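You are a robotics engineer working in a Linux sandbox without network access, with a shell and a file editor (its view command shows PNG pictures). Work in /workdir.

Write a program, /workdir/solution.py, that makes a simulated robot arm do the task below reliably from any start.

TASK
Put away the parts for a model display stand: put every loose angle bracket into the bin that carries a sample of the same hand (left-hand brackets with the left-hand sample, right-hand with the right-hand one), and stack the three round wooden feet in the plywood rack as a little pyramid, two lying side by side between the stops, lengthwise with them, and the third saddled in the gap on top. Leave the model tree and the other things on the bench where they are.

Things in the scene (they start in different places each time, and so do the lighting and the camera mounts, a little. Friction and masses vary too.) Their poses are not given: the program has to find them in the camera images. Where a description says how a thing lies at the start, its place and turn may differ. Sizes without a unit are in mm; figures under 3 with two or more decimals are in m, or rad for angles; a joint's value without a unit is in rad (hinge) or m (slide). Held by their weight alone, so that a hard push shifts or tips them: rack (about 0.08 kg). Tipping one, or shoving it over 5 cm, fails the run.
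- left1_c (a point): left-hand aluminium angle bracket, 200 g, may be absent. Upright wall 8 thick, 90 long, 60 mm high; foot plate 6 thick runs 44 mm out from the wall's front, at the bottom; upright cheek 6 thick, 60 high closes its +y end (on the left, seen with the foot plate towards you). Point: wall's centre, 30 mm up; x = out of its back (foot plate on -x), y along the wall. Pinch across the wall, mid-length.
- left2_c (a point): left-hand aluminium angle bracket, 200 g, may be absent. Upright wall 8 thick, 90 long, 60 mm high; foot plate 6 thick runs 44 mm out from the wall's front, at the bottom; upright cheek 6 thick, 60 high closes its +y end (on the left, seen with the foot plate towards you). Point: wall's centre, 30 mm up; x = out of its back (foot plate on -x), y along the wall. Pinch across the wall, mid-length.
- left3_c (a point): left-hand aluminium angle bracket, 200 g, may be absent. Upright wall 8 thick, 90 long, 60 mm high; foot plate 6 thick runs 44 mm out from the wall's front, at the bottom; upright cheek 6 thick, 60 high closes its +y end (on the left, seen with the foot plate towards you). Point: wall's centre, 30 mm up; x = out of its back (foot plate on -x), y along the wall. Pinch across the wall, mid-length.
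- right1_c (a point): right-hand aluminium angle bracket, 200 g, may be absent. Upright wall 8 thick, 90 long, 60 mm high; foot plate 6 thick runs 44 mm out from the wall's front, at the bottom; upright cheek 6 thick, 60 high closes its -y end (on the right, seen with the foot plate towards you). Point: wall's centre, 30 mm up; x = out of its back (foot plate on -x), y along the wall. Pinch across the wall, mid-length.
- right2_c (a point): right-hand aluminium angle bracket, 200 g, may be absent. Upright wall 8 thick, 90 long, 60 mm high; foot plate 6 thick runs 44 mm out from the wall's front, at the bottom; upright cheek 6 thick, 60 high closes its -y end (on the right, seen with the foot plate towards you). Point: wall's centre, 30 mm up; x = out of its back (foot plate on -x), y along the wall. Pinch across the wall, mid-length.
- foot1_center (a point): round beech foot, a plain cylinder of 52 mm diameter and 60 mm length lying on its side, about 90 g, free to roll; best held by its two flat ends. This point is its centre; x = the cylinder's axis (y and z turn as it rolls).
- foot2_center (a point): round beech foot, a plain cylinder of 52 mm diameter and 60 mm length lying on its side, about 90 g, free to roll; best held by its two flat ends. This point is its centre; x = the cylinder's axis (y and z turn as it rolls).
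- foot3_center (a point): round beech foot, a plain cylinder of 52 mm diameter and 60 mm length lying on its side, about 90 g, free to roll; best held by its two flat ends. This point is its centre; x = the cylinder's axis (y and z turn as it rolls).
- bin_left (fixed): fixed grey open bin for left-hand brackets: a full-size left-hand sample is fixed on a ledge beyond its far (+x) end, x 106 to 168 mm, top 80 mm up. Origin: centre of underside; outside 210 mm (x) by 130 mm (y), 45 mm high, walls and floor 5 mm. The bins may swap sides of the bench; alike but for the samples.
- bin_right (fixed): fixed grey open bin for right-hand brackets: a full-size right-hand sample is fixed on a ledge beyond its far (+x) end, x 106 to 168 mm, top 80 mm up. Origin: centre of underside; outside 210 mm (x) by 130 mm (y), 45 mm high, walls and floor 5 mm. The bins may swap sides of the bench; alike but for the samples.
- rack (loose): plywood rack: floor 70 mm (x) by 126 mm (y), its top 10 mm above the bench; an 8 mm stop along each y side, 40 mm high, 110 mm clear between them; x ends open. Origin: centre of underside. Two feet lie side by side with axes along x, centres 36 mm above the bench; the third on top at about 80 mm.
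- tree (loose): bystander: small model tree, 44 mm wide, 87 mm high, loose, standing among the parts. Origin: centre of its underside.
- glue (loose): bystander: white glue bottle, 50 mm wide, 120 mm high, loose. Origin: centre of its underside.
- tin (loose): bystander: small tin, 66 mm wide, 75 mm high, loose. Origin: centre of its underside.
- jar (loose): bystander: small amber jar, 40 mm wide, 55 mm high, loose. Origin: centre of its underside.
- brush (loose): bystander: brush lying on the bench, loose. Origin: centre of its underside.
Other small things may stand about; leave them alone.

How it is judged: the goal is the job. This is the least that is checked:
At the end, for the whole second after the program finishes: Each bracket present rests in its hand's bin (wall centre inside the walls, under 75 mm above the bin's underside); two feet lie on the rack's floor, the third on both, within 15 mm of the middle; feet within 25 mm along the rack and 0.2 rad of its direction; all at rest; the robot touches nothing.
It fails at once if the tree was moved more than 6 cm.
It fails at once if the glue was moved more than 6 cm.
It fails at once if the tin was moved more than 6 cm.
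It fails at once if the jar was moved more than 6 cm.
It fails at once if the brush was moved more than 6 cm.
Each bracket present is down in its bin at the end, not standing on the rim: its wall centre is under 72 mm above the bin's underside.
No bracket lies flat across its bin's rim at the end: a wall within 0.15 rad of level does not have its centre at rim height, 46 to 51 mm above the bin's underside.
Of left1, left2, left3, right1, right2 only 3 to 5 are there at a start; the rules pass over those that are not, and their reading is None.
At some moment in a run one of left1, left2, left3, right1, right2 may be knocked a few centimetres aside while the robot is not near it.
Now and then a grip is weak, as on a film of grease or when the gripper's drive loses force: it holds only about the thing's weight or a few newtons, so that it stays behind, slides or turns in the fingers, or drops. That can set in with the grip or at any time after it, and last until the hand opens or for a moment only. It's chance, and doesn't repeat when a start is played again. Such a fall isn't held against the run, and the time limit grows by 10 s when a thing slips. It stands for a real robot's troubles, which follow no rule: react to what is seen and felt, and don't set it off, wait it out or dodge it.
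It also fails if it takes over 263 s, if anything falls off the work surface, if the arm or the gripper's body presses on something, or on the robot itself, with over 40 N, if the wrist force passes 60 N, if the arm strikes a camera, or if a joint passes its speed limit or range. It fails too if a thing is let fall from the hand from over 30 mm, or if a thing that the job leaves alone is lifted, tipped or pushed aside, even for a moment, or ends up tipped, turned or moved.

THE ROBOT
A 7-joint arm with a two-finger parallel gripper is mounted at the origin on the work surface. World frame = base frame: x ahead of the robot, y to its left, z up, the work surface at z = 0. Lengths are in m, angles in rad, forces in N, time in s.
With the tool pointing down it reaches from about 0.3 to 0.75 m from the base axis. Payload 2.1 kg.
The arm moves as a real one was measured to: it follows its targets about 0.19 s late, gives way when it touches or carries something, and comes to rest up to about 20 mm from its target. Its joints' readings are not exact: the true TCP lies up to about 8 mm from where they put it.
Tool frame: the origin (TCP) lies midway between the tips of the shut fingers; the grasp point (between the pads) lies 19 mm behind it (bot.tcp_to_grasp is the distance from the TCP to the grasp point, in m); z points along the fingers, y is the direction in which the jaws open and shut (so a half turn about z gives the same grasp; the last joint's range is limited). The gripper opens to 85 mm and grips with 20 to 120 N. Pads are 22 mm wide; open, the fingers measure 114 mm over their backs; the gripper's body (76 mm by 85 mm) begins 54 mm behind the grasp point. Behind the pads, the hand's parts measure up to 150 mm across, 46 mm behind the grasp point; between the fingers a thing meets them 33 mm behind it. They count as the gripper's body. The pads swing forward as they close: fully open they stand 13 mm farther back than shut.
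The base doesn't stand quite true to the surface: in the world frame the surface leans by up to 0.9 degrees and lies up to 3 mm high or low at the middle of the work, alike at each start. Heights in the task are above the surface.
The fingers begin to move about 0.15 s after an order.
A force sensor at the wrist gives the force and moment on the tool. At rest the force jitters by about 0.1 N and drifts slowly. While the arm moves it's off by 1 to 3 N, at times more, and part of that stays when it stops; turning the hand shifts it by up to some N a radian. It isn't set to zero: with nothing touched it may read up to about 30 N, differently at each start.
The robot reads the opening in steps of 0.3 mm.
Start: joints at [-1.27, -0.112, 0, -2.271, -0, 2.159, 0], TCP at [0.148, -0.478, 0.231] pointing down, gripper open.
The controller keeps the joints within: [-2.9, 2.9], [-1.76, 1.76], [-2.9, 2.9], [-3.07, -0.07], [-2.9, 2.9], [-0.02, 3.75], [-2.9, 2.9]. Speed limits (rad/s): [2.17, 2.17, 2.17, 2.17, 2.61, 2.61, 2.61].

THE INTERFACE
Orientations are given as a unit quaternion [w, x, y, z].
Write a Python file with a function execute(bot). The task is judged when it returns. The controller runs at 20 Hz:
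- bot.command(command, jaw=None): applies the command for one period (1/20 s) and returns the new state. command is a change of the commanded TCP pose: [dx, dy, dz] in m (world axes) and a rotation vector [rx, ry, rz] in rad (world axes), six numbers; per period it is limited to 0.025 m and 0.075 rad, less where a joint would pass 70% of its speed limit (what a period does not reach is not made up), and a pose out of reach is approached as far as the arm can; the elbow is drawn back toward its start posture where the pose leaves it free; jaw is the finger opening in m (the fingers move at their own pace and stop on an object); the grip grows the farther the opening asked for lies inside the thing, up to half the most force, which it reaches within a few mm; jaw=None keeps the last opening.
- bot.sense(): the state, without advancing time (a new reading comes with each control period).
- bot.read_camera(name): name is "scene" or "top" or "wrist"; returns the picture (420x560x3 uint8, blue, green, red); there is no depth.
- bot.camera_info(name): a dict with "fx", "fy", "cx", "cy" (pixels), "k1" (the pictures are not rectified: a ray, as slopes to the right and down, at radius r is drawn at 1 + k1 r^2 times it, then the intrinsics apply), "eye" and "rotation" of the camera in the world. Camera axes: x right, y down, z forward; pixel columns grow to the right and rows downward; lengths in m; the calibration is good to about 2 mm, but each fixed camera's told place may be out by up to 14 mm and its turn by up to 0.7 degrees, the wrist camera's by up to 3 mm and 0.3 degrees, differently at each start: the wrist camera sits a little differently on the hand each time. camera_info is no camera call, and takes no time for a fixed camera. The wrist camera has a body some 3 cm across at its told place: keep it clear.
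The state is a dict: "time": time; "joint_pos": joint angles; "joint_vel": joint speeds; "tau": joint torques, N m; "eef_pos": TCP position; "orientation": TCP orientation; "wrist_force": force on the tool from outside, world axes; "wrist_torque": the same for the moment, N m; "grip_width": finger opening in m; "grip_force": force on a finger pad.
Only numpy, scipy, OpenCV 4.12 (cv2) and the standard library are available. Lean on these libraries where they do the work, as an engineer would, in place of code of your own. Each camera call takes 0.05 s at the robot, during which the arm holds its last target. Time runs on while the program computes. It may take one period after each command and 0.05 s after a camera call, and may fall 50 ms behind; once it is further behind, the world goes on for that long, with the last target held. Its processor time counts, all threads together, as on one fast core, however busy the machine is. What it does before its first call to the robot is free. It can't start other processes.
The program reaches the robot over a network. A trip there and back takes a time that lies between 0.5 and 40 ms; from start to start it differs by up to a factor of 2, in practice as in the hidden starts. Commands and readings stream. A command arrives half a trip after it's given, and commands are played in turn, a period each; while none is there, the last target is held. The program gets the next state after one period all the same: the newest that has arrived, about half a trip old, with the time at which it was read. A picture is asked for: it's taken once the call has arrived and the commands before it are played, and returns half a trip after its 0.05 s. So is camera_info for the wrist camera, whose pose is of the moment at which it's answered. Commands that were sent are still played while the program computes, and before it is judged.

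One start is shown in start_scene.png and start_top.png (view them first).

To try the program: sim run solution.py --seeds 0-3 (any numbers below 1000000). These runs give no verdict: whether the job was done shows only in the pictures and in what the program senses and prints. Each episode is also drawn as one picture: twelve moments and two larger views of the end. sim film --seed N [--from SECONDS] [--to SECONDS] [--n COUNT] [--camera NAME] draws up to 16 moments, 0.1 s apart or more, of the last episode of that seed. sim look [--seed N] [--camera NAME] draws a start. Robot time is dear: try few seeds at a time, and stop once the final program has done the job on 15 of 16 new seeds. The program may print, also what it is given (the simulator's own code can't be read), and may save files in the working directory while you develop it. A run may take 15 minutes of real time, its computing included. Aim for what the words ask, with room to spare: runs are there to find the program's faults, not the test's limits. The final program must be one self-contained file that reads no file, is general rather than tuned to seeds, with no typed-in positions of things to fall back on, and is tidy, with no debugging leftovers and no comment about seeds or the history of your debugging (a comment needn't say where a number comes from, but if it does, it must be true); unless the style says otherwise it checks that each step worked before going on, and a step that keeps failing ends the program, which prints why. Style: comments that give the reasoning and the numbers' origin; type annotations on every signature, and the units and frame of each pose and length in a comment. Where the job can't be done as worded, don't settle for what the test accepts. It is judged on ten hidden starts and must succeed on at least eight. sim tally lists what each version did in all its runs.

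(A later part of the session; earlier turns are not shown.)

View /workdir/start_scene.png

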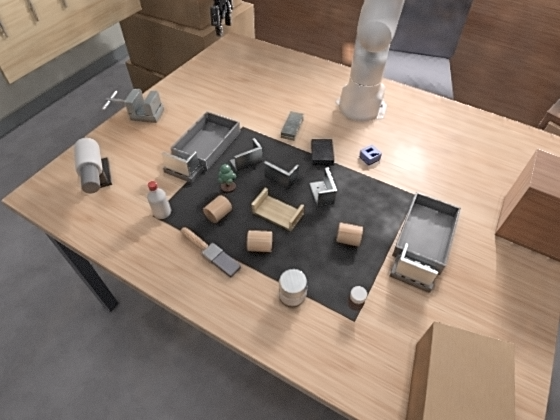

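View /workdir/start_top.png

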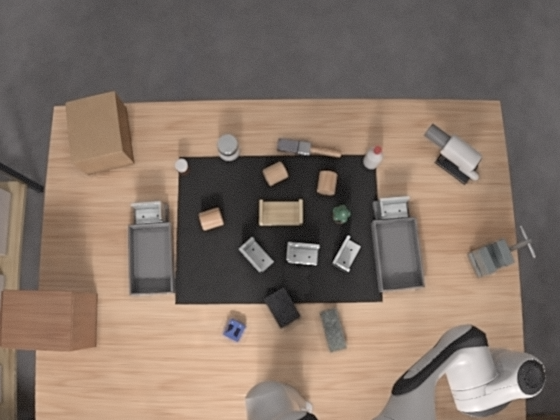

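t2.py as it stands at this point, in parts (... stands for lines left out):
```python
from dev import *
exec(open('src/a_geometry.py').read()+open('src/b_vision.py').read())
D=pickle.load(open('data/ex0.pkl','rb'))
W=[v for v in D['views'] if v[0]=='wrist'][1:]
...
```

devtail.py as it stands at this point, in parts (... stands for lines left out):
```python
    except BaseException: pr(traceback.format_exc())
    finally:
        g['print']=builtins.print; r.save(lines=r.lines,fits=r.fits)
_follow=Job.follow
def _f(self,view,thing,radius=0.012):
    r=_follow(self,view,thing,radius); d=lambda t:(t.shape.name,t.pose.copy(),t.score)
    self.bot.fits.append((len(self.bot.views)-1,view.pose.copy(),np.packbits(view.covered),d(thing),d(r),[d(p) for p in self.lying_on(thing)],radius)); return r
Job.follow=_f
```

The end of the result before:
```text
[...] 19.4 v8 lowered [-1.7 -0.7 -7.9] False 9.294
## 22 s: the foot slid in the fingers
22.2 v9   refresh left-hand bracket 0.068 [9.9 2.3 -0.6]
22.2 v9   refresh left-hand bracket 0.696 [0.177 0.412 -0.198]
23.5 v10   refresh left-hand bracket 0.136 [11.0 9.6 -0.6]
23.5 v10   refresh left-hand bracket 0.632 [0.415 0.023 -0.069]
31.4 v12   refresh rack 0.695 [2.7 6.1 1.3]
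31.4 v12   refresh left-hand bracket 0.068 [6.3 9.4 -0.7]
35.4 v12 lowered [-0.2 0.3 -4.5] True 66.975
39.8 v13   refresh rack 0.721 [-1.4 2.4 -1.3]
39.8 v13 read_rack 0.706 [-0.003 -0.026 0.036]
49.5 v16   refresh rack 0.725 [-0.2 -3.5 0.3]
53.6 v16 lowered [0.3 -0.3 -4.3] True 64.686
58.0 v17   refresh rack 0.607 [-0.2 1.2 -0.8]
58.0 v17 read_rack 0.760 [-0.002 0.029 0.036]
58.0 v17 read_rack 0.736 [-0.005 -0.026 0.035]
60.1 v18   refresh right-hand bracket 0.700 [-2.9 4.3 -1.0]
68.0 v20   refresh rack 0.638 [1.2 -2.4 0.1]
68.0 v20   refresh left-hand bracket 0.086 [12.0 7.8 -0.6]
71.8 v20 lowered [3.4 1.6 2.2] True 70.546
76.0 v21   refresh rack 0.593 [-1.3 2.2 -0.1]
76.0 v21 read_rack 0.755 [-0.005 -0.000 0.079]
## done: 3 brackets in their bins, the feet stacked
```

```bash
cd /workdir; cat > t8.py <<'E'
from dev import *
out=[]
for k,idx,p,yaw in(('245e2',(11,15,19),[.462,-.039,.002],-.03),('bbfb3',(13,17,21),[.563,-.026,.007],-.25)):
  D=load(k)
  for n,i in enumerate(idx):
    w=D['views'][i]; v=mkview(w); r=find_upright(v,RACK,np.array(p),.02)
    print(k,i,round(r.score,2))
    for z,ys in((.036,np.arange(-.028,.029,.007)),(.079,np.arange(-.028,.029,.007))):
        print('  ',z,[round(search(v,FOOT,[r.pose@make_pose(np.eye(3),[0,y,z])],.0035,SEATED,3,.002,3).score,2) for y in ys])
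    out.append(cv2.resize(w[1][90:330,120:440],None,fx=1.8,fy=1.8,interpolation=cv2.INTER_CUBIC))
sheet(out,3)
E
python t8.py
```

View /workdir/m.png

```text
245e2 11 0.76
   0.036 [0.79, 0.8, 0.42, 0.24, 0.27, 0.26, 0.29, 0.31, 0.36]
   0.079 [0.16, 0.17, 0.17, 0.13, 0.13, 0.14, 0.15, 0.19, 0.19]
245e2 15 0.71
   0.036 [0.81, 0.79, 0.31, 0.27, 0.37, 0.42, 0.44, 0.5, 0.74]
   0.079 [0.17, 0.23, 0.23, 0.17, 0.19, 0.19, 0.25, 0.27, 0.21]
245e2 19 0.7
   0.036 [0.51, 0.42, 0.31, 0.32, 0.34, 0.29, 0.33, 0.59, 0.59]
   0.079 [0.21, 0.25, 0.3, 0.64, 0.66, 0.36, 0.31, 0.29, 0.2]
bbfb3 13 0.73
   0.036 [0.7, 0.71, 0.32, 0.25, 0.25, 0.22, 0.24, 0.29, 0.27]
   0.079 [0.24, 0.19, 0.19, 0.21, 0.15, 0.14, 0.16, 0.2, 0.19]
bbfb3 17 0.61
   0.036 [0.73, 0.71, 0.4, 0.38, 0.26, 0.31, 0.34, 0.76, 0.76]
   0.079 [0.22, 0.22, 0.27, 0.22, 0.2, 0.17, 0.22, 0.27, 0.28]
bbfb3 21 0.6
   0.036 [0.62, 0.43, 0.36, 0.29, 0.31, 0.39, 0.37, 0.45, 0.66]
   0.079 [0.24, 0.3, 0.35, 0.37, 0.76, 0.42, 0.33, 0.32, 0.26]
```

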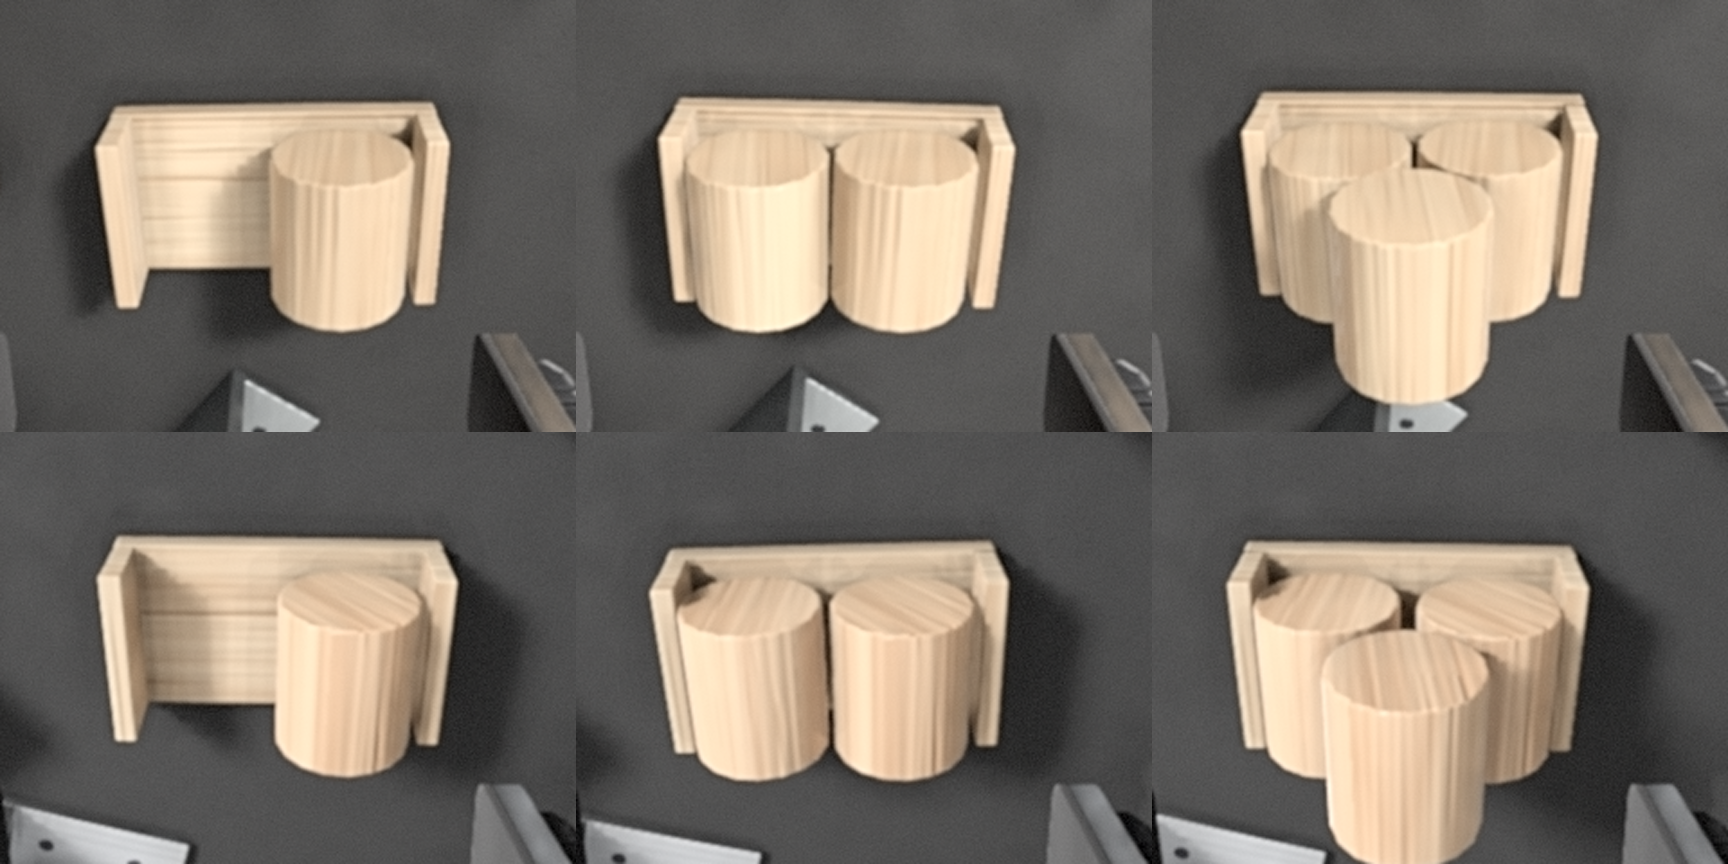

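```bash
cd /workdir; cat > t9.py <<'E'
from dev import *
import glob
out=[]
for p in sorted(glob.glob('data/r_*.pkl'))[:8]:
    w=pickle.load(open(p,'rb'))['views'][0]; v=View(w[1],w[2])
    xs,ys=np.arange(1.0,0,-.003),np.arange(.9,-.9,-.003)
    P=np.stack(np.meshgrid(xs,ys,[0],indexing='ij'),-1)[:,:,0]
    im=cv2.remap(w[1],v.project(P).astype('f4'),None,1)
    for y in(.5,.6,-.5,-.6): im[:,int((.9-y)/.003)]=(0,0,255)
    out.append(im)
sheet(out,3)
E
python t9.py
```

View /workdir/m.png

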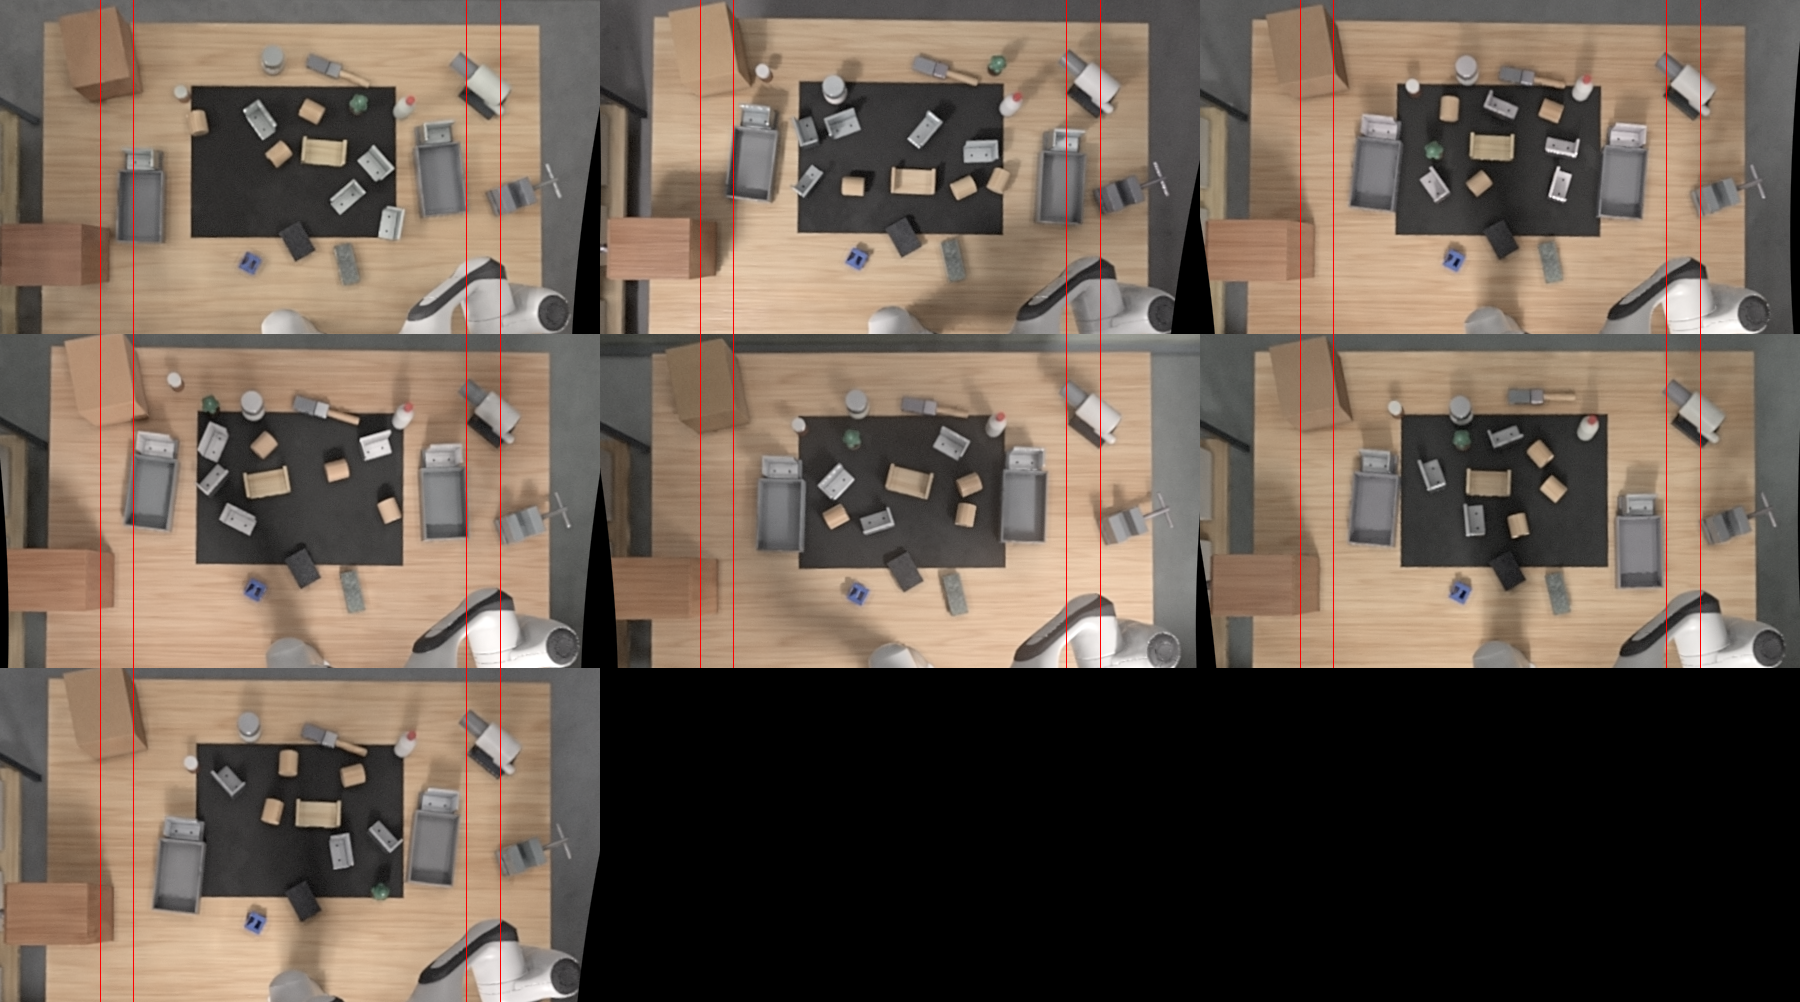

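```bash
cd /workdir; cat > src/f_task.py <<'E'
# ------------------------------------------------------------------------------------------------
# What is known of the bench
# ------------------------------------------------------------------------------------------------

SAMPLE = np.array([0.160, 0.0, 0.050])  # bin frame, m: the sample's wall centre, fitted in wrist pictures


class World:
    """The things found so far and how they lie to one another. All in the world frame (m) unless said."""

    def __init__(self) -> None:
        self.bins: dict[Shape, Thing] = {}  # by the hand of their sample
        self.rack: Thing | None = None
        self.parts: list[Thing] = []
        self.held: Thing | None = None  # one of the parts; its pose stays where it was picked
        self.missing: list[Shape] = []  # parts that exist but whose place is not known
        self.clutter = np.zeros((0, 3))  # points that bystanders may fill
        self.undersides: list[Array] = []  # points on the surface, under the things first found

    def on_surface(self, place: Array) -> Array:
        """The point of the surface under a place (m): a plane fit, held loosely to z = 0."""
        known = np.reshape(self.undersides, (-1, 3))
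        rows = np.c_[np.ones(len(known)), known[:, :2] - [0.5, 0.0]]
        # Heights are fitted to about 2 mm; the surface reads within 8 mm and 0.016 rad of the nominal one.
        ridge = np.diag(np.square(0.002 / np.array([0.008, 0.016, 0.016])))
        plane = np.linalg.solve(rows.T @ rows + ridge, rows.T @ known[:, 2])
        return np.r_[place[:2], plane @ [1, place[0] - 0.5, place[1]]]

    def fixtures(self) -> list[Thing]:
        """The bins, their samples and the rack."""
        samples = [Thing(hand, bin_.pose @ make_pose(np.eye(3), SAMPLE)) for hand, bin_ in self.bins.items()]
        return [*self.bins.values(), *samples, *([self.rack] if self.rack else [])]

    def count(self, shape: Shape) -> int:
        """How many parts of a shape there are, the missing ones included."""
        return ([part.shape for part in self.parts] + self.missing).count(shape)

    def obstacles(self, but: Thing) -> Array:
        """Points (m) on everything except one part, and except floors, which are no obstacle."""
        points = np.vstack([self.clutter, *(thing.rim for thing in self.fixtures()),
                            *(part.cloud for part in self.parts if part is not but)])
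        return points[points[:, 2] > self.on_surface(but.centre)[2] + 0.018]

    def contents(self, holder: Thing) -> list[Thing]:
        """The parts whose centre is above a bin or the rack, or within 10 mm of it."""
        if holder.shape not in (BIN, RACK):
            return []
        return [part for part in self.parts if part is not self.held and clearance(
            holder.shape.bounds, holder.pose, np.r_[part.centre[:2], holder.centre[2]][None]) < 0.01]

    def is_racked(self, part: Thing) -> bool:
        """Whether a part is a foot somewhere on the rack."""
        return part.shape is FOOT and part in self.contents(self.rack)

    def in_rack_frame(self, part: Thing) -> Array:
        """A part's centre in the rack's frame (m)."""
        return transform(np.linalg.inv(self.rack.pose), part.centre)

    def is_seated(self, foot: Thing, seat: Array) -> bool:
        """Whether a foot lies along the rack at a seat (rack frame, m) or at its mirror image."""
        off = np.abs(self.in_rack_frame(foot)) - seat
        return bool(abs(foot.pose[:3, 0] @ self.rack.pose[:3, 0]) > np.cos(0.12) and np.abs(off).max() < 0.012)

    def lower_feet(self) -> list[Thing]:
        """The feet on the rack's floor; a single one only if it leaves the 52 mm for a second."""
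        feet = [part for part in self.contents(self.rack) if part.shape is FOOT and self.is_seated(part, SIDE_SEAT)]
        return feet if len(feet) == 2 else [foot for foot in feet if abs(self.in_rack_frame(foot)[1]) > 0.022]

    def is_home(self, part: Thing) -> bool:
        """Whether a part lies where the job wants it."""
        if part.shape is FOOT:
            lower = self.lower_feet()
            return part in lower or (len(lower) == 2 and self.is_seated(part, TOP_SEAT))
        to_bin = np.linalg.inv(self.bins[part.shape].pose)
        # Nothing beyond the walls, and the wall's centre not much above the 53 mm it can be on the floor.
        inside = (np.abs(transform(to_bin, part.rim)[:, :2]) < [0.105, 0.065]).all()
        return bool(inside and (to_bin @ part.pose)[2, 3] < 0.062)

    def is_known(self, found: Thing, but: Thing | None = None) -> bool:
        """Whether a fit is only a known part or sample (other than `but`) seen again."""
        return any(np.linalg.norm(found.centre - other.centre) < 0.035 for other in self.parts + self.fixtures()
                   if other is not but and other.shape not in (BIN, RACK))

    def add(self, part: Thing) -> None:
        """Takes a part on the list; it stands for a missing one of its shape, if there is one."""
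        self.parts.append(part)
        if part.shape in self.missing:
            self.missing.remove(part.shape)

    def forget(self, part: Thing) -> None:
        """Moves a part to the missing ones."""
        self.parts.remove(part)
        self.missing.append(part.shape)

    def unexplained(self, bench: BenchMap) -> Array:
        """The map's cells that no known thing accounts for; a bin's ledge is wider than its sample."""
        free = np.ones(bench.dark.shape, bool)
        for thing in self.parts + self.fixtures():
            free &= ~bench.footprint(thing.rim, 0.024 if thing.shape is BIN else 0.012)
        return free


# ------------------------------------------------------------------------------------------------
# Looking
# ------------------------------------------------------------------------------------------------

OVERVIEW = 0.28  # m, TCP height from which the wrist camera takes in a whole bin
BIN_YAWS = np.arange(-0.6, 0.61, 0.05)  # rad; a bin's +x end is its far one
Lead = tuple[Array, Sequence[Shape]]  # a place (world frame, m) and the shapes that could be there


class GiveUp(Exception):
    """The job cannot be finished."""


class Scout:
    """Moves the empty hand about to look, and keeps the World up to date. Places: world frame, m."""

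    def __init__(self, arm: Arm, world: World) -> None:
        self.arm, self.world = arm, world
        self.park = arm.aim  # where the arm starts, it hides nothing from the top camera
        self.first_top = self.top_view()
        self.top_shifts: list[Array] = []  # m: each bin by the wrist camera less by the top camera
        self.dismissed: list[Array] = []  # places that looked like a part from above but hold none
        self.vacancies: list[Array] = []  # where parts lay at first: there is room to put one back

    def top_view(self) -> View:
        """A picture from the top camera."""
        return View(self.arm.bot.read_camera("top"), self.arm.bot.camera_info("top"))

    @property
    def top_shift(self) -> Array:
        """The correction (m) to the top camera's told place, which can put things 40 mm off."""
        return np.mean(self.top_shifts or [np.zeros(3)], axis=0)

    def bench_map(self, view: View) -> BenchMap:
        """The map from a top picture, brought into line with what the wrist camera has measured."""
        view = copy.copy(view)
        view.pose = shifted(view.pose, self.top_shift)
        return BenchMap(view)

    def look_from(self, aim: Aim) -> View:
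        """A wrist picture from an aim, with the fingers open and the arm all but still."""
        self.arm.travel(aim)
        self.arm.hold(0.45)
        return self.arm.look()

    def look_down_on(self, place: Array, height: float = OVERVIEW) -> View:
        """A wrist picture with a place in the part above the fingers, from a TCP height (m)."""
        reach = np.linalg.norm(place[:2])
        return self.look_from(Aim(np.r_[place[:2] * np.clip(reach, 0.33, 0.72) / reach, height], 0.0))

    def survey(self) -> None:
        """Finds the bins and their hands, the rack, the parts and the bystanders."""
        world = self.world
        rough = [search(self.first_top, BIN, resting_poses(BIN, place, [UP], BIN_YAWS), 0.07, RESTING)
                 for place in self.bench_map(self.first_top).bin_places()]
        first, first_vote = self.survey_bin(rough[0])
        world.bins = {LEFT: first, RIGHT: Thing(BIN, shifted(rough[1].pose, self.top_shift))}  # hands: see below
        self.inspect(self.leads(self.bench_map(self.first_top)))
        second, second_vote = self.survey_bin(rough[1])
        # One bin is of each hand, so the two samples are weighed against each other.
        world.bins = {LEFT: first, RIGHT: second} if first_vote > second_vote else {LEFT: second, RIGHT: first}
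        bench = self.bench_map(self.first_top)
        for _ in range(3):  # what the first round missed, such as a part right beside another
            self.inspect(self.leads(bench))
        if world.rack is None:
            raise GiveUp("the rack was not found")
        world.missing = [FOOT] * (3 - world.count(FOOT))
        world.clutter = bench.clutter(world.unexplained(bench))
        self.vacancies = [part.centre for part in world.parts]

    def survey_bin(self, from_top: Thing) -> tuple[Thing, float]:
        """Fits a bin seen from above; also says how much better a left sample fits than a right one."""
        place = self.world.on_surface(from_top.centre + self.top_shift)
        view = self.look_down_on(place - [0.005, 0, 0])
        bin_ = search(view, BIN, resting_poses(BIN, place, [UP], BIN_YAWS), 0.05, RESTING, tries=12, peaks=3)
        if bin_.score < FAINT:
            raise GiveUp(f"no bin seen near {place[:2].round(2)}")
        self.world.undersides.append(bin_.underside)
        self.top_shifts.append((bin_.centre - from_top.centre) * [1, 1, 0])
        sample = bin_.pose @ make_pose(np.eye(3), SAMPLE)
        left, right = (track(view, Thing(hand, sample), 0.008).score for hand in BRACKETS)
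        if abs(left - right) < 0.1:  # from the front the cheek is seen edge on; from aside it shows its face
            view = self.look_down_on(sample[:3, 3] * [1, 0.82, 1] - [0.03, 0, 0], 0.2)
            left, right = np.add((left, right), [track(view, Thing(hand, sample)).score for hand in BRACKETS])
        log(self, "bin", bin_.centre, bin_.score, from_top.score, self.top_shifts[-1], left, right)
        return bin_, left - right

    def leads(self, bench: BenchMap) -> list[Lead]:
        """The places on a map that are worth a look with the wrist camera."""
        world, leads = self.world, []
        free = world.unexplained(bench)

        def is_fresh(place: Array) -> bool:
            tried = self.dismissed + [lead[0] for lead in leads]
            in_reach = 0.28 < np.linalg.norm(place[:2]) < 0.8
            return in_reach and all(np.linalg.norm((place - other)[:2]) > 0.03 for other in tried)

        def fit(shape: Shape, place: Array, radius: float = 0.025) -> Thing:
            return find_upright(bench.view, shape, world.on_surface(place), radius, rough=True)

        # From above, brackets scored 0.67 or more and bystanders 0.6 or less; doubtful ones get a look.
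        for place in filter(is_fresh, bench.metal_places(free)):
            found = max((fit(hand, place) for hand in BRACKETS), key=score_of)
            if found.score < LIKELY:
                self.dismissed.append(place)
            elif is_fresh(found.centre):
                leads.append((found.centre, BRACKETS))
        if world.rack is None:
            for place in list(filter(is_fresh, bench.wood_places(0.065, free)))[:1]:
                rack = fit(RACK, place, 0.04)
                leads.append((rack.centre, [RACK]))
                free &= ~bench.footprint(rack.rim, 0.01)
        wanted, feet = 3 - [part.shape for part in world.parts].count(FOOT), []
        for place in bench.wood_places(0.035, free)[:20]:
            if sum(foot.score > SURE for foot in feet) < wanted:
                found = fit(FOOT, place)
                if is_fresh(found.centre) and all(np.linalg.norm(found.centre - f.centre) > 0.04 for f in feet):
                    feet.append(found)
        return leads + [(foot.centre, [FOOT]) for foot in sorted(feet, key=score_of, reverse=True)[:wanted]]

    def inspect(self, leads: list[Lead]) -> None:
        """Follows up the leads with the wrist camera, as many per picture as it holds."""
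        while leads:
            leads.sort(key=lambda lead: np.linalg.norm((lead[0] - self.arm.aim.position)[:2] * [0.5, 1]))
            group, rest = [], []
            for lead in leads:
                # What one picture holds above the fingers, less the size of a part.
                fits = (np.ptp([place for place, _ in group + [lead]], axis=0)[:2] < [0.13, 0.26]).all()
                (group if fits else rest).append(lead)
            places = np.array([place for place, _ in group])
            view = self.look_down_on((places.min(axis=0) + places.max(axis=0)) / 2 + [0.015, 0, 0])
            for place, shapes in group:
                self.identify(view, self.world.on_surface(place), shapes)
            leads = rest

    def identify(self, view: View, place: Array, shapes: Sequence[Shape]) -> None:
        """Adds the best-fitting of the shapes near a place to the World, or dismisses the place."""
        fits = [find_upright(view, shape, place, 0.04) for shape in shapes]
        found = max(fits, key=score_of)
        log(self, "identify", place, found.shape.name, found.centre, [f.score for f in fits])
        if found.score < LIKELY or self.world.is_known(found):
            self.dismissed.append(place)
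            return
        self.world.undersides.append(found.underside)
        if found.shape is RACK:
            self.world.rack = found
        else:
            self.world.add(found)

    def follow(self, view: View, thing: Thing, radius: float = 0.012) -> Thing:
        """Fits a thing again, within `radius` (m), at the height of what it rests on.

        One picture tells height poorly when part of the thing is hidden, and the error would
        leak into its place; so a flat thing starts on the bench or the bin's floor, if it is near it.
        """
        world = self.world
        in_bin = any(thing in world.contents(bin_) for bin_ in world.bins.values())
        drop = world.on_surface(thing.centre)[2] + FLOOR * in_bin - thing.underside[2]
        start = Thing(thing.shape, shifted(thing.pose, UP * drop * (thing.tilt < FLAT and abs(drop) < 0.012)))
        # Feet stay unmasked: their ends lie along the rack's own edges.
        view = view.without([part.rim for part in world.contents(thing) if part.shape is not FOOT])
        return track(view, start, radius)

    def refresh(self, view: View, but: Thing | None = None) -> None:
        """Updates the things that a wrist picture shows well enough, except one and the feet in the rack."""
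        world = self.world
        for thing in [*world.bins.values(), world.rack, *world.parts]:
            is_part = thing in world.parts
            if thing is but or world.is_racked(thing) or view.share_shown(thing.rim) < (0.8 if is_part else 0.5):
                continue
            seen = self.follow(view, thing, 0.012 if is_part else 0.016)
            log(self, "  refresh", thing.shape.name, seen.score, (seen.centre - thing.centre) * 1e3)
            enough = LIKELY if is_part else FAINT
            if seen.score < FAINT and thing.shape is not BIN:  # knocked aside
                seen = find_upright(view, thing.shape, world.on_surface(thing.centre), 0.09)
                enough = SURE if is_part else LIKELY
                log(self, "  wider", seen.score, (seen.centre - thing.centre) * 1e3)
            if seen.score > enough and not (is_part and world.is_known(seen, but=thing)):
                # Most of a change is the arm's reading error, which shifts the contents alike.
                for part in world.contents(thing):
                    part.pose = seen.pose @ np.linalg.inv(thing.pose) @ part.pose
                thing.pose = seen.pose

    def read_rack(self) -> View:
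        """Finds anew which seats of the rack hold a foot; returns the picture.

        From above, beech on plywood shows only grain and shadows. Seen along their axes from
        30 degrees off the vertical, the feet's round ends stand out against the mat: filled seats
        then scored 0.64 or more, empty ones 0.5 or less.
        """
        world, rack = self.world, self.world.rack
        yaw = wrap(np.arctan2(rack.pose[1, 0], rack.pose[0, 0]), np.pi)
        ahead = turn(UP, yaw)[:, 0]
        view = self.look_from(Aim(np.r_[(rack.centre - 0.045 * ahead)[:2], 0.175], yaw, 0.25 * np.cross(ahead, UP)))
        for foot in list(filter(world.is_racked, world.parts)):
            world.forget(foot)
        self.refresh(view)

        def fit(picture: View, seats: Iterable[Array]) -> Thing:
            poses = [rack.pose @ make_pose(np.eye(3), seat) for seat in seats]
            found = search(picture, FOOT, poses, 0.009, SEATED, tries=6, step=0.002, peaks=2)
            log(self, "read_rack", found.score, world.in_rack_frame(found))
            return found

        mirrored = SIDE_SEAT * [1, -1, 1]
        top = fit(view, [TOP_SEAT]) if world.missing.count(FOOT) == 3 else None
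        if top is not None and top.score > LIKELY:
            feet = [top] + [fit(view.without([top.rim]), [seat]) for seat in (SIDE_SEAT, mirrored)]
            feet = [foot for foot in feet if foot.score > FAINT]
        else:  # alone on the floor, a foot can have rolled anywhere between the stops
            first = fit(view, np.linspace(SIDE_SEAT, mirrored, 9))
            second = fit(view, [mirrored if world.in_rack_frame(first)[1] > 0 else SIDE_SEAT])
            feet = [foot for foot in (first, second) if foot.score > LIKELY]
        for foot in feet:
            if FOOT in world.missing and not world.is_known(foot):
                world.add(foot)
        return view

    def find_again(self, view: View, shape: Shape, place: Array, radius: float) -> None:
        """Looks in a picture for a missing part, lying in any way within `radius` (m) of a place."""
        world = self.world
        others = [thing.rim for thing in world.parts + world.fixtures() if thing.shape not in (BIN, RACK)]
        found = find_fallen(view.without(others), shape, world.on_surface(place), radius)
        log(self, "find_again", shape.name, found.centre, found.score, found.tilt, found.pose[2, :3])
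        if found.score > LIKELY + 0.05 and not world.is_known(found):  # the best of so many fits scores higher
            found.fell = True
            world.add(found)

    def search_around(self, place: Array, radius: float = 0.1) -> None:
        """Looks for the missing parts within `radius` (m) of a place, and at the rack if that is near."""
        world = self.world
        if np.linalg.norm((place - world.rack.centre)[:2]) < 0.12:
            view = self.read_rack()
            if FOOT in world.missing:
                self.find_again(view, FOOT, world.rack.centre, 0.08)
        if world.missing:
            view = self.look_down_on(place, 0.25)
            self.refresh(view)
            for shape in list(world.missing):
                self.find_again(view, shape, place, radius)

    def sweep(self) -> None:
        """Parks the arm and searches the top picture for parts that are missing or were overlooked."""
        world = self.world
        self.arm.travel(self.park)
        self.arm.hold(0.3)
        bench = self.bench_map(self.top_view())
        if world.missing:
            changed = bench.changed_places(self.bench_map(self.first_top), world.unexplained(bench))
            log(self, "changed", *changed)
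            for place in changed[:4]:
                if world.missing:
                    self.search_around(place, 0.05)
            for holder in [world.bins.get(shape, world.rack) for shape in set(world.missing)]:
                self.search_around(holder.centre)
        self.inspect(self.leads(bench))


# ------------------------------------------------------------------------------------------------
# The job
# ------------------------------------------------------------------------------------------------

TIME_LIMIT = 263.0  # s
CARRY_BRACKET, CARRY_FOOT = 0.22, 0.12  # m/s; a foot let go at 0.1 m/s rolled on for 4 cm
WEAK_GRIP = 20.0  # N; a sound grip reads about 60
SIDEWAYS = TRIM_GAIN * np.array([1, 1, 0, 1, 1, 1])  # no feedback along z, where contact is expected


class Setback(Exception):
    """A step went wrong in a way that another attempt may cure."""


@dataclass
class Load:
    """A held part, its pose in the tool frame (m), and the thickness (m) between the pads."""
    part: Thing
    in_hand: Array
    width: float

    def hang(self, aim: Aim) -> float:
        """How far (m) its lowest point would be below the TCP at an aim."""
        return float(aim.position[2] - transform(aim.pose @ self.in_hand, self.part.shape.edges)[:, 2].min())


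class Job:
    """The steps that put the parts away, each checked before the next. Poses: world frame, m."""

    def __init__(self, bot: Any) -> None:
        self.arm, self.world = Arm(bot), World()
        self.scout = Scout(self.arm, self.world)
        self.failed_grasps: list[Array] = []  # tool poses at which the fingers met something
        self.slips = 0

    def run(self) -> None:
        """Puts parts away until a last look from above finds none left."""
        world, setbacks, searched_for = self.world, 0, []
        self.scout.survey()
        while setbacks < 6:
            finished = self.next_part() is None
            if (finished or len(world.missing) > len(searched_for)) and self.time_left > 15:
                self.scout.sweep()
            searched_for, part = list(world.missing), self.next_part()
            if part is None:
                if world.missing:
                    raise GiveUp(f"a {world.missing[0].name} cannot be found")
                return
            if self.time_left < 15:  # less than the quickest part takes
                raise GiveUp("out of time")
            try:
                self.put_away(part)
                setbacks = 0
            except Setback as setback:
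                setbacks, part.setbacks = setbacks + 1, part.setbacks + 1
                print(f"{self.arm.state['time']:.0f} s: {setback}")
        raise GiveUp("six attempts in a row failed")

    @property
    def time_left(self) -> float:
        """Seconds to the time limit, which a slip puts off by 10."""
        return TIME_LIMIT + 10 * self.slips - self.arm.state["time"]

    def next_part(self) -> Thing | None:
        """Whatever blocks the rack, topmost first; then brackets, so that none can fall on the pyramid."""
        def order(part: Thing) -> tuple[bool, bool, bool, float]:
            blocks = part in self.world.contents(self.world.rack)
            distance = np.linalg.norm((part.centre - self.arm.aim.position)[:2])
            return part.setbacks >= 3, not blocks, part.shape is FOOT, -part.centre[2] if blocks else distance

        waiting = [part for part in self.world.parts if not self.world.is_home(part)]
        return min(waiting, key=order, default=None)

    def put_away(self, part: Thing) -> None:
        """One attempt at taking a part home."""
        if part.shape in BRACKETS:
            # One that fell into the bin may be in the way: it is then packed properly first.
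            fallen = [other for other in self.world.contents(self.world.bins[part.shape]) if other.fell]
            if fallen and part not in fallen:
                grasp = self.grasp_for(part)
                if self.spot_for(Load(part, np.linalg.inv(grasp.aim.pose) @ part.pose, grasp.width)) is None:
                    part = fallen[0]
        load = self.pick(part)
        if part.on_end:
            # Leant by 1 rad it is past its tipping angle, atan(52 / 60), and settles on its side.
            self.put_back(load, 1.0)
        else:
            self.place(load)

    def lose(self, part: Thing, place: Array, what: str) -> NoReturn:
        """Looks for a part around a place (m) and ends the attempt, saying `what` happened to it."""
        self.world.forget(part)
        self.scout.search_around(place)
        raise Setback(f"the {part.shape.name} {what}")

    # ---- picking ----

    def grasp_for(self, part: Thing) -> Grasp:
        """The best grasp on a part as it is believed to lie."""
        world, facing = self.world, np.zeros(3)
        if part.shape in BRACKETS and abs(world.bins[part.shape].centre[1]) > 0.42:
            # Beyond a bin that far out stand tall things; held this way, the camera ends up on the mat's side.
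            facing = part.pose[:3, 1] * np.sign(world.bins[part.shape].centre[1])
        grasp = plan_grasp(part, world.obstacles(part), world.on_surface(part.centre)[2], self.arm.aim.yaw,
                           facing, self.failed_grasps)
        if grasp is None:
            self.lose(part, part.centre, "offers no grasp")
        return grasp

    def aim_at(self, part: Thing) -> Grasp:
        """Hovers over a part, and plans the grasp from there once two looks agree on where it is.

        Looking from the posture in which it will grasp, the arm's reading errors all but cancel.
        """
        arm, world = self.arm, self.world
        for _ in range(4):
            before, above = part.centre, self.grasp_for(part).aim
            arm.travel(Aim(np.r_[above.position[:2], HOVER], above.yaw))
            arm.settle(0.004, 0.7)
            view = arm.look()
            self.scout.refresh(view, but=part)
            if not world.is_racked(part):  # a racked foot cannot be seen from here, and moves with the rack
                seen = self.scout.follow(view, part)
                if seen.score < SURE and not part.fell:
                    wider = find_fallen(view, part.shape, world.on_surface(before), 0.09, leaning=False)
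                    if wider.score > seen.score + 0.05 and not world.is_known(wider, but=part):
                        seen = wider
                if seen.shape in BRACKETS and not part.fell and seen.pose[2, 2] > 0.95:
                    # The hand is checked again from close by, where the true one leads by 0.15 or more.
                    twin = track(view, Thing(RIGHT if seen.shape is LEFT else LEFT, seen.pose), 0.004)
                    log(self, "twin", twin.score)
                    seen = twin if twin.score > seen.score + 0.05 else seen
                log(self, "aim_at", seen.shape.name, seen.score, seen.centre, (seen.centre - before) * 1e3)
                if seen.score < LIKELY - 0.05 * part.fell:
                    self.lose(part, before, "is not where it was")
                part.shape, part.pose = seen.shape, seen.pose
            grasp = self.grasp_for(part)
            if np.linalg.norm(part.centre - before) < 0.012 and abs(grasp.aim.yaw - arm.aim.yaw) < 0.3:
                return grasp
        raise Setback(f"the {part.shape.name} does not keep still")

    def pick(self, part: Thing) -> Load:
        """Grasps a part, lifts it clear of the bench, and checks that it came along."""
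        arm, grasp = self.arm, self.aim_at(part)
        goal, name = grasp.aim, part.shape.name
        arm.jaw = grasp.opening
        entry = goal.backed_off(0.055)  # from here on the fingers pass the part
        arm.move([entry.at_height(max(entry.position[2], HOVER - 0.02)), entry], 0.15, SIDEWAYS)
        arm.settle(0.003, 0.5)
        if not arm.move([goal], 0.06, TRIM_GAIN, arm.force_test(7.0)):
            self.failed_grasps.append(goal.pose)
            arm.stay_at_height()
            self.let_go(grasp.opening)
            self.lose(part, part.centre, "could not be reached: the fingers met something")
        arm.settle(0.002, 0.5)
        in_hand = np.linalg.inv(arm.pose) @ part.pose
        in_hand[1, 3] = (np.linalg.inv(goal.pose) @ part.pose)[1, 3]  # closing centres it
        log(self, "at grasp", arm.error * 1e3, grasp.width, grasp.opening, goal.lean, goal.yaw, clearance(hand_boxes(grasp.opening), goal.pose, self.world.obstacles(part)))
        arm.set_jaw(max(0.0, grasp.width - 0.012))  # well inside: full force, and a loss shows as travel
        load = Load(part, in_hand, arm.opening)
        log(self, "closed", load.width, arm.state["grip_force"])
        if abs(load.width - grasp.width) > 0.003:
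            self.let_go(grasp.opening)
            self.lose(part, part.centre, f"was not pinched: the fingers closed to {1000 * load.width:.0f} mm")
        self.world.held = part
        arm.move([goal.at_height(goal.position[2] + 0.024)], 0.05, SIDEWAYS)
        arm.hold(0.3)
        # The picture before and the one now differ by up to 5 mm on a sound grip.
        if self.check_hold(load, arm.look()) > 0.009 or arm.state["grip_force"] < WEAK_GRIP:
            self.slips += 1
            self.lower(load, goal, overshoot=0.0)
            self.let_go(grasp.opening)
            raise Setback(f"the {name} was not held firmly and is set down again")
        return load

    def has_dropped(self, load: Load) -> bool:
        """Whether the fingers have closed past the thickness that they held."""
        return self.arm.opening < load.width - 0.003

    def require_hold(self, load: Load) -> None:
        """Ends the attempt, after a search, if the load has left the fingers."""
        if self.has_dropped(load):
            self.slips += 1
            place = self.arm.pose[:3, 3]
            self.let_go(load.width + 0.014)
            self.lose(load.part, place, "slipped from the fingers")

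    def check_hold(self, load: Load, view: View) -> float:
        """Updates the load's pose in the hand from a picture; returns how far (m) it has slid out."""
        self.require_hold(load)
        tool = self.arm.tool_in(view)
        expected = Thing(load.part.shape, tool @ load.in_hand)
        seen = find_in_hand(view, expected, tool)
        log(self, "in hand", seen.score, (seen.centre - expected.centre) @ tool[:3, :3] * 1e3, rotation_vector(tool[:3, :3].T @ seen.pose[:3, :3] @ load.in_hand[:3, :3].T), self.arm.state["grip_force"])
        if seen.score < FAINT:
            return 0.0
        load.in_hand = np.linalg.inv(tool) @ seen.pose
        return float((seen.centre - expected.centre) @ tool[:3, 2])

    # ---- placing ----

    def spot_for(self, load: Load) -> Aim | None:
        """Where the TCP must go to set the load down at home; None if there is no room."""
        world, part, yaw = self.world, load.part, self.arm.aim.yaw
        if part.shape is FOOT:
            lower = world.lower_feet()
            if len(world.contents(world.rack)) > len(lower):
                return None
            side = np.copysign(1, -world.in_rack_frame(lower[0])[1] if lower else world.in_rack_frame(part)[1])
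            seat = TOP_SEAT if len(lower) == 2 else SIDE_SEAT * [1, side, 1]
            return plan_rack_spot(seat, load.in_hand, world.rack, yaw)
        # Three brackets and a finger take 175 mm of the 200; fewer can lie farther apart.
        margins = (0.006, 0.004, 0.002) if world.count(part.shape) > 2 else (0.012, 0.006, 0.004, 0.002)
        return plan_bin_spot(part.shape, load.in_hand, load.width, world.bins[part.shape], world.obstacles(part),
                             margins, yaw)

    def carry(self, load: Load, goal: Aim) -> None:
        """Takes the load to 60 mm or more above a goal, no higher than what lies on the way demands."""
        arm, world = self.arm, self.world
        home = world.bins.get(load.part.shape, world.rack)
        avoid = np.vstack([world.clutter, *(thing.rim for thing in world.fixtures() if thing is not home)])
        via, top = plan_route(arm.aim.position[:2], goal.position[:2], avoid, world.obstacles(load.part))
        top = max(top, world.on_surface(via)[2] + 0.06)  # a bracket may have been knocked into the way
        z = max(top + max(load.hang(arm.aim), load.hang(goal)) + 0.022, goal.position[2] + 0.06)
        level = max(z, arm.aim.position[2])
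        legs = [arm.aim.at_height(level), Aim(np.r_[via, level], (arm.aim.yaw + goal.yaw) / 2, goal.lean),
                goal.at_height(z)]
        log(self, "carry", via, z, goal.position, goal.yaw, goal.lean)
        speed = CARRY_FOOT if load.part.shape is FOOT else CARRY_BRACKET
        arm.move(legs, [0.15, speed, speed], stop=lambda: self.has_dropped(load))
        self.require_hold(load)
        arm.settle(0.004, 0.7)

    def lower(self, load: Load, goal: Aim, overshoot: float = 0.007) -> float:
        """Brings the load down until it touches, or to `overshoot` (m) below the goal.

        Returns how far (m) above the goal it stopped. In the last 55 mm it could meet a rim or another
        part, so it goes slowly: contact is stiff, about 10 N at 25 mm/s, while moving upsets the force by 3 N.
        """
        arm, z = self.arm, goal.position[2]
        if arm.aim.position[2] > z + 0.055:
            arm.move([goal.at_height(arm.aim.position[2]), goal.at_height(z + 0.055)], 0.13, SIDEWAYS,
                     lambda: self.has_dropped(load))
            self.require_hold(load)
            arm.settle(0.0015, 0.8)
        touched = arm.force_test(4.5)
        steps = [goal.at_height(min(z + 0.012, arm.aim.position[2])), goal.at_height(z - 0.025)]
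        arm.move(steps, [0.04, 0.022], SIDEWAYS,
                 lambda: touched() or self.has_dropped(load) or arm.pose[2, 3] < z - overshoot)
        log(self, "lowered", (arm.pose[:3, 3] - goal.position) * 1e3, touched(), arm.state["grip_force"])
        arm.stay_at_height()
        self.require_hold(load)
        return float(arm.pose[2, 3] - z)

    def let_go(self, opening: float) -> None:
        """Opens to `opening` (m) and draws the fingers back along their axis."""
        arm = self.arm
        arm.set_jaw(opening)
        self.world.held = None
        # Slowly at first: on reversing, the joints start at different times, and at 80 mm/s the TCP strayed 12 mm.
        clear = arm.aim.backed_off(0.04)
        arm.move([clear, clear.at_height(max(HOVER, clear.position[2]))], [0.04, 0.2], SIDEWAYS)

    def place(self, load: Load) -> None:
        """Carries the load home, measures it and its home in one picture, and sets it down."""
        arm, world, part = self.arm, self.world, load.part
        for _ in range(3):
            goal = above = self.spot_for(load)
            if goal is None:
                break
            if part.shape is FOOT:  # from 170 mm up and 42 mm beyond it, the whole rack shows past the load
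                above = Aim(world.rack.centre + 0.042 * goal.pose[:3, 0], goal.yaw).at_height(0.11)
            self.carry(load, above)
            view = arm.look()
            self.check_hold(load, view)
            self.scout.refresh(view.without([transform(arm.tool_in(view) @ load.in_hand, part.shape.edges)]), part)
            goal = self.spot_for(load)
            if goal is None or abs(goal.yaw - arm.aim.yaw) > 0.4:
                continue
            early = self.lower(load, goal)
            if early < 0.012:
                part.pose, part.fell = goal.pose @ load.in_hand, False
                self.release(load)
                return
            print(f"the {part.shape.name} met something {1000 * early:.0f} mm early")
            arm.move([arm.aim.at_height(arm.aim.position[2] + 0.02)], 0.05, SIDEWAYS)
            if part.shape is FOOT and world.contents(world.rack):
                break  # that may have set a foot rolling, which only the empty hand can look into
        self.put_back(load)
        if part.shape is FOOT:
            self.scout.read_rack()
        raise Setback(f"the {part.shape.name} could not be set down at home")

    def put_back(self, load: Load, lean: float = 0.0) -> None:
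        """Sets the load down at a free place on the mat, leant by `lean` (rad) about the jaws' axis."""
        arm, world = self.arm, self.world
        taken = cKDTree(world.obstacles(load.part)[:, :2])
        place = max(self.scout.vacancies, key=lambda spot: min(taken.query(spot[:2])[0], 0.1 + 0.1 * lean)
                    - 0.1 * np.linalg.norm((spot - arm.aim.position)[:2]))
        # A lean goes towards the base, camera uppermost, where the joints have room for it.
        yaw = float(np.arctan2(place[1], place[0])) if lean else arm.aim.yaw
        goal = Aim(world.on_surface(place), yaw, lean * turn(UP, yaw)[:, 1])
        goal = goal.at_height(goal.position[2] + load.hang(goal))
        self.carry(load, goal)
        if self.lower(load, goal) > 0.025:
            raise GiveUp(f"there is no free place to put the {load.part.shape.name} back")
        self.let_go(load.width + 0.022)
        world.forget(load.part)
        self.scout.search_around(place)

    def release(self, load: Load) -> None:
        """Opens as far as there is room, rises, and checks that the part lies at home."""
        arm, world, part = self.arm, self.world, load.part
        obstacles = world.obstacles(part)
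        plays = (play for play in (0.024, 0.016) if clearance(hand_boxes(load.width + play), arm.pose, obstacles) > 0.005)
        self.let_go(load.width + next(plays, 0.010))
        if part.shape is FOOT:
            expected = len(world.contents(world.rack))
            self.scout.read_rack()
            if sum(map(world.is_home, world.contents(world.rack))) < expected:
                if FOOT in world.missing:
                    self.scout.search_around(world.rack.centre)
                raise Setback("the feet do not lie in the rack as they should")
            return
        arm.set_jaw(JAW_OPEN)
        view = arm.look()
        self.scout.refresh(view, but=part)
        seen = self.scout.follow(view, part)
        log(self, "released", seen.score, (seen.centre - part.centre) * 1e3, transform(np.linalg.inv(world.bins[part.shape].pose), seen.centre))
        if seen.score < LIKELY:
            self.lose(part, part.centre, "is not where it was set down")
        part.pose = seen.pose
        if not world.is_home(part):
            raise Setback(f"the {part.shape.name} does not lie in its bin as it should")


def execute(bot: Any) -> None:
    """Does the job, or prints why it stopped."""
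    job = Job(bot)
    try:
        job.run()
        print(f"done: {job.world.count(LEFT)} left-hand and {job.world.count(RIGHT)} right-hand brackets "
              "are in their bins, and the feet are stacked")
    except GiveUp as reason:
        print(f"stopped: {reason}")
E
python - <<'E'
from ed import F
with F('a_geometry') as f:
    f.rep("Iterable, Sequence","Iterable, NoReturn, Sequence")
    f.rep("    score: float = 0.0\n","    score: float = 0.0\n    fell: bool = False  # it got where it is by accident, and may lie in any way\n    setbacks: int = 0  # failed attempts at putting it away\n")
    f.rep('''    @property
    def cloud''','''    @property
    def underside(self) -> Array:
        """The point under the centre at the height of the lowest point (world frame, m)."""
        return self.centre - UP * self.shape.rest_height(self.pose[:3, :3])

    @property
    def cloud''')
    f.s=f.s.rstrip()+'''


def score_of(thing: Thing) -> float:
    """Sort key for fits."""
    return thing.score


'''
with F('b_vision') as f:
    f.between("# Scores seen","\n\ndef track",'''FLAT = 0.06  # rad; a thing tilted less is taken to lie flat

# Scores in wrist pictures: parts in the clear fitted at 0.72 to 0.99, partly hidden bins and racks
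# at 0.45 or more, and a bracket tried on a bystander at about 0.45.
SURE, LIKELY, FAINT = 0.72, 0.55, 0.4
''')
    f.between("def find_fallen","def find_in_hand",'''def find_fallen(view: View, shape: Shape, place: Array, radius: float, leaning: bool = True) -> Thing:
    """The shape flat on any side within `radius` (m) of a place on the bench or, failing that, `leaning`."""
    best = find_upright(view, shape, place, radius)
    yaws = np.arange(0, 2 * np.pi, np.pi / 18)
    if shape is FOOT:  # on an end, or raised by the rack's floor, its stops or other feet
        poses = resting_poses(shape, place, [np.eye(3)[0]], yaws[:1])
        for height in (0.01, 0.03, 0.053):
            poses += resting_poses(shape, place + UP * height, [UP], yaws[:18])
    else:  # always tried: on its back, a bracket looks much like an upright one
        poses = resting_poses(shape, place, [*np.eye(3), *-np.eye(3)[:2], -UP], yaws)
    other = search(view, shape, poses, radius, TUMBLED, tries=16, step=0.005)
    best = other if other.score > best.score + 0.02 else best  # with more freedom, a fit scores a little higher
    if best.score > SURE or not leaning:
        return best
    # On a rim or a neighbour: orientations about 0.2 rad from one another.
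    poses = [make_pose(rotation, place + UP * (shape.rest_height(rotation) + 0.008) - rotation @ shape.centre)
             for rotation in Rotation.random(200 if shape is FOOT else 1500, rng=0).as_matrix()]
    return max(best, search(view, shape, poses, radius, TUMBLED, tries=40, step=0.007), key=score_of)


''')
    f.rep("[*np.eye(3), *-np.eye(3)[:2], -UP]","[*np.eye(3), *-np.eye(3)]")
with F('c_arm') as f:
    f.rep("HAND_DOWN =","HOVER = 0.15  # m, TCP height that clears the 120 mm glue bottle\nTRAVEL = 0.38  # m/s, with the hand empty\nHAND_DOWN =")
    f.rep("    def at_height(self",'''    def backed_off(self, distance: float) -> Aim:
        """The aim drawn back by `distance` (m) along the fingers."""
        return Aim(self.position - distance * self.pose[:3, 2], self.yaw, self.lean)

    def at_height(self''')
    f.between("    @property\n    def force(","    @property\n    def error","")
    f.rep("    def settle(",'''    def travel(self, aim: Aim) -> None:
        """Takes the empty hand to an aim at HOVER or above, rising first if it is low, and opens it."""
        if self.aim.position[2] < HOVER - 0.005:
            self.move([self.aim.at_height(HOVER)], 0.2)
        self.jaw = JAW_OPEN
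        self.move([aim], TRAVEL)

    def force_test(self, limit: float) -> Callable[[], bool]:
        """A test for the wrist force having changed by `limit` (N) from now: its zero is not known."""
        start = np.array(self.state["wrist_force"])
        return lambda: bool(np.linalg.norm(self.state["wrist_force"] - start) > limit)

    def settle(''')
    f.rep("        self.jaw = opening\n","        self.jaw = min(opening, JAW_OPEN)\n")
with F('e_plan') as f:
    f.between("def plan_grasp","    obstacles = obstacles[",'''def plan_grasp(thing: Thing, obstacles: Array, ground: float, yaw_now: float, facing: Array,
               failed: Sequence[Array]) -> Grasp | None:
    """The grasp with most room among obstacle points (world frame, m), above the height `ground` (m).

    It prefers little turning from `yaw_now` (rad), the tool's x axis along `facing` (a unit vector
    or zero), and tool poses other than those that `failed`.
    """
''')
    f.rep('''            if aim.twist > MAX_TWIST or''','''            merit += 1.5 * (aim.pose[:3, 0] @ facing)
            merit -= 10 * any(np.linalg.norm(aim.position - bad[:3, 3]) < 0.006 for bad in failed)
            if aim.twist > MAX_TWIST or''')
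    f.rep("    options.sort(key=lambda option: option[0])\n","    options.sort(key=lambda option: option[0])\n    obstacles = obstacles[np.linalg.norm(obstacles[:, :2] - bin_.centre[:2], axis=1) < 0.17]\n")
E
python - <<'E'
s=open('/workdir/devtail.py').read()
s=s.replace("job.bot.","job.arm.bot.").replace("self.bot.","self.arm.bot.").replace("Job.follow","Scout.follow").replace("self.lying_on(thing)","self.world.contents(thing) if p.shape is not FOOT")
open('/workdir/devtail.py','w').write(s)
E
sh build.sh; sim run devsol.py --seeds 7-9
```

```text
seed 7: ran (169.6 s, 7.23 s of it while the program computed)
  peaks (forces smoothed over 0.04 s; joint_speed as a share of its limit): {'wrist_N': 5.49, 'joint_speed': 0.48}
  printed:
    109 s: the foot was not held firmly and is set down again
    119 s: the foot was not held firmly and is set down again
    128 s: the foot was not held firmly and is set down again
    done: 2 left-hand and 2 right-hand brackets are in their bins, and the feet are stacked
    saved 7c4c0
seed 8: ran (152.12 s, 7.83 s of it while the program computed)
  peaks (forces smoothed over 0.04 s; joint_speed as a share of its limit): {'wrist_N': 6.56, 'joint_speed': 0.64}
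  printed:
    132 s: the foot was not held firmly and is set down again
    done: 2 left-hand and 2 right-hand brackets are in their bins, and the feet are stacked
    saved fa46d
seed 9: ran (122.99 s, 5.45 s of it while the program computed)
  peaks (forces smoothed over 0.04 s; joint_speed as a share of its limit): {'wrist_N': 5.33, 'joint_speed': 0.52}
  printed:
    done: 2 left-hand and 1 right-hand brackets are in their bins, and the feet are stacked
    saved 83aa0
seed 7 drawn, picture: /workdir/pics/film_16_7.png
seed 8 drawn, picture: /workdir/pics/film_16_8.png
seed 9 drawn, picture: /workdir/pics/film_16_9.png
3 run
```

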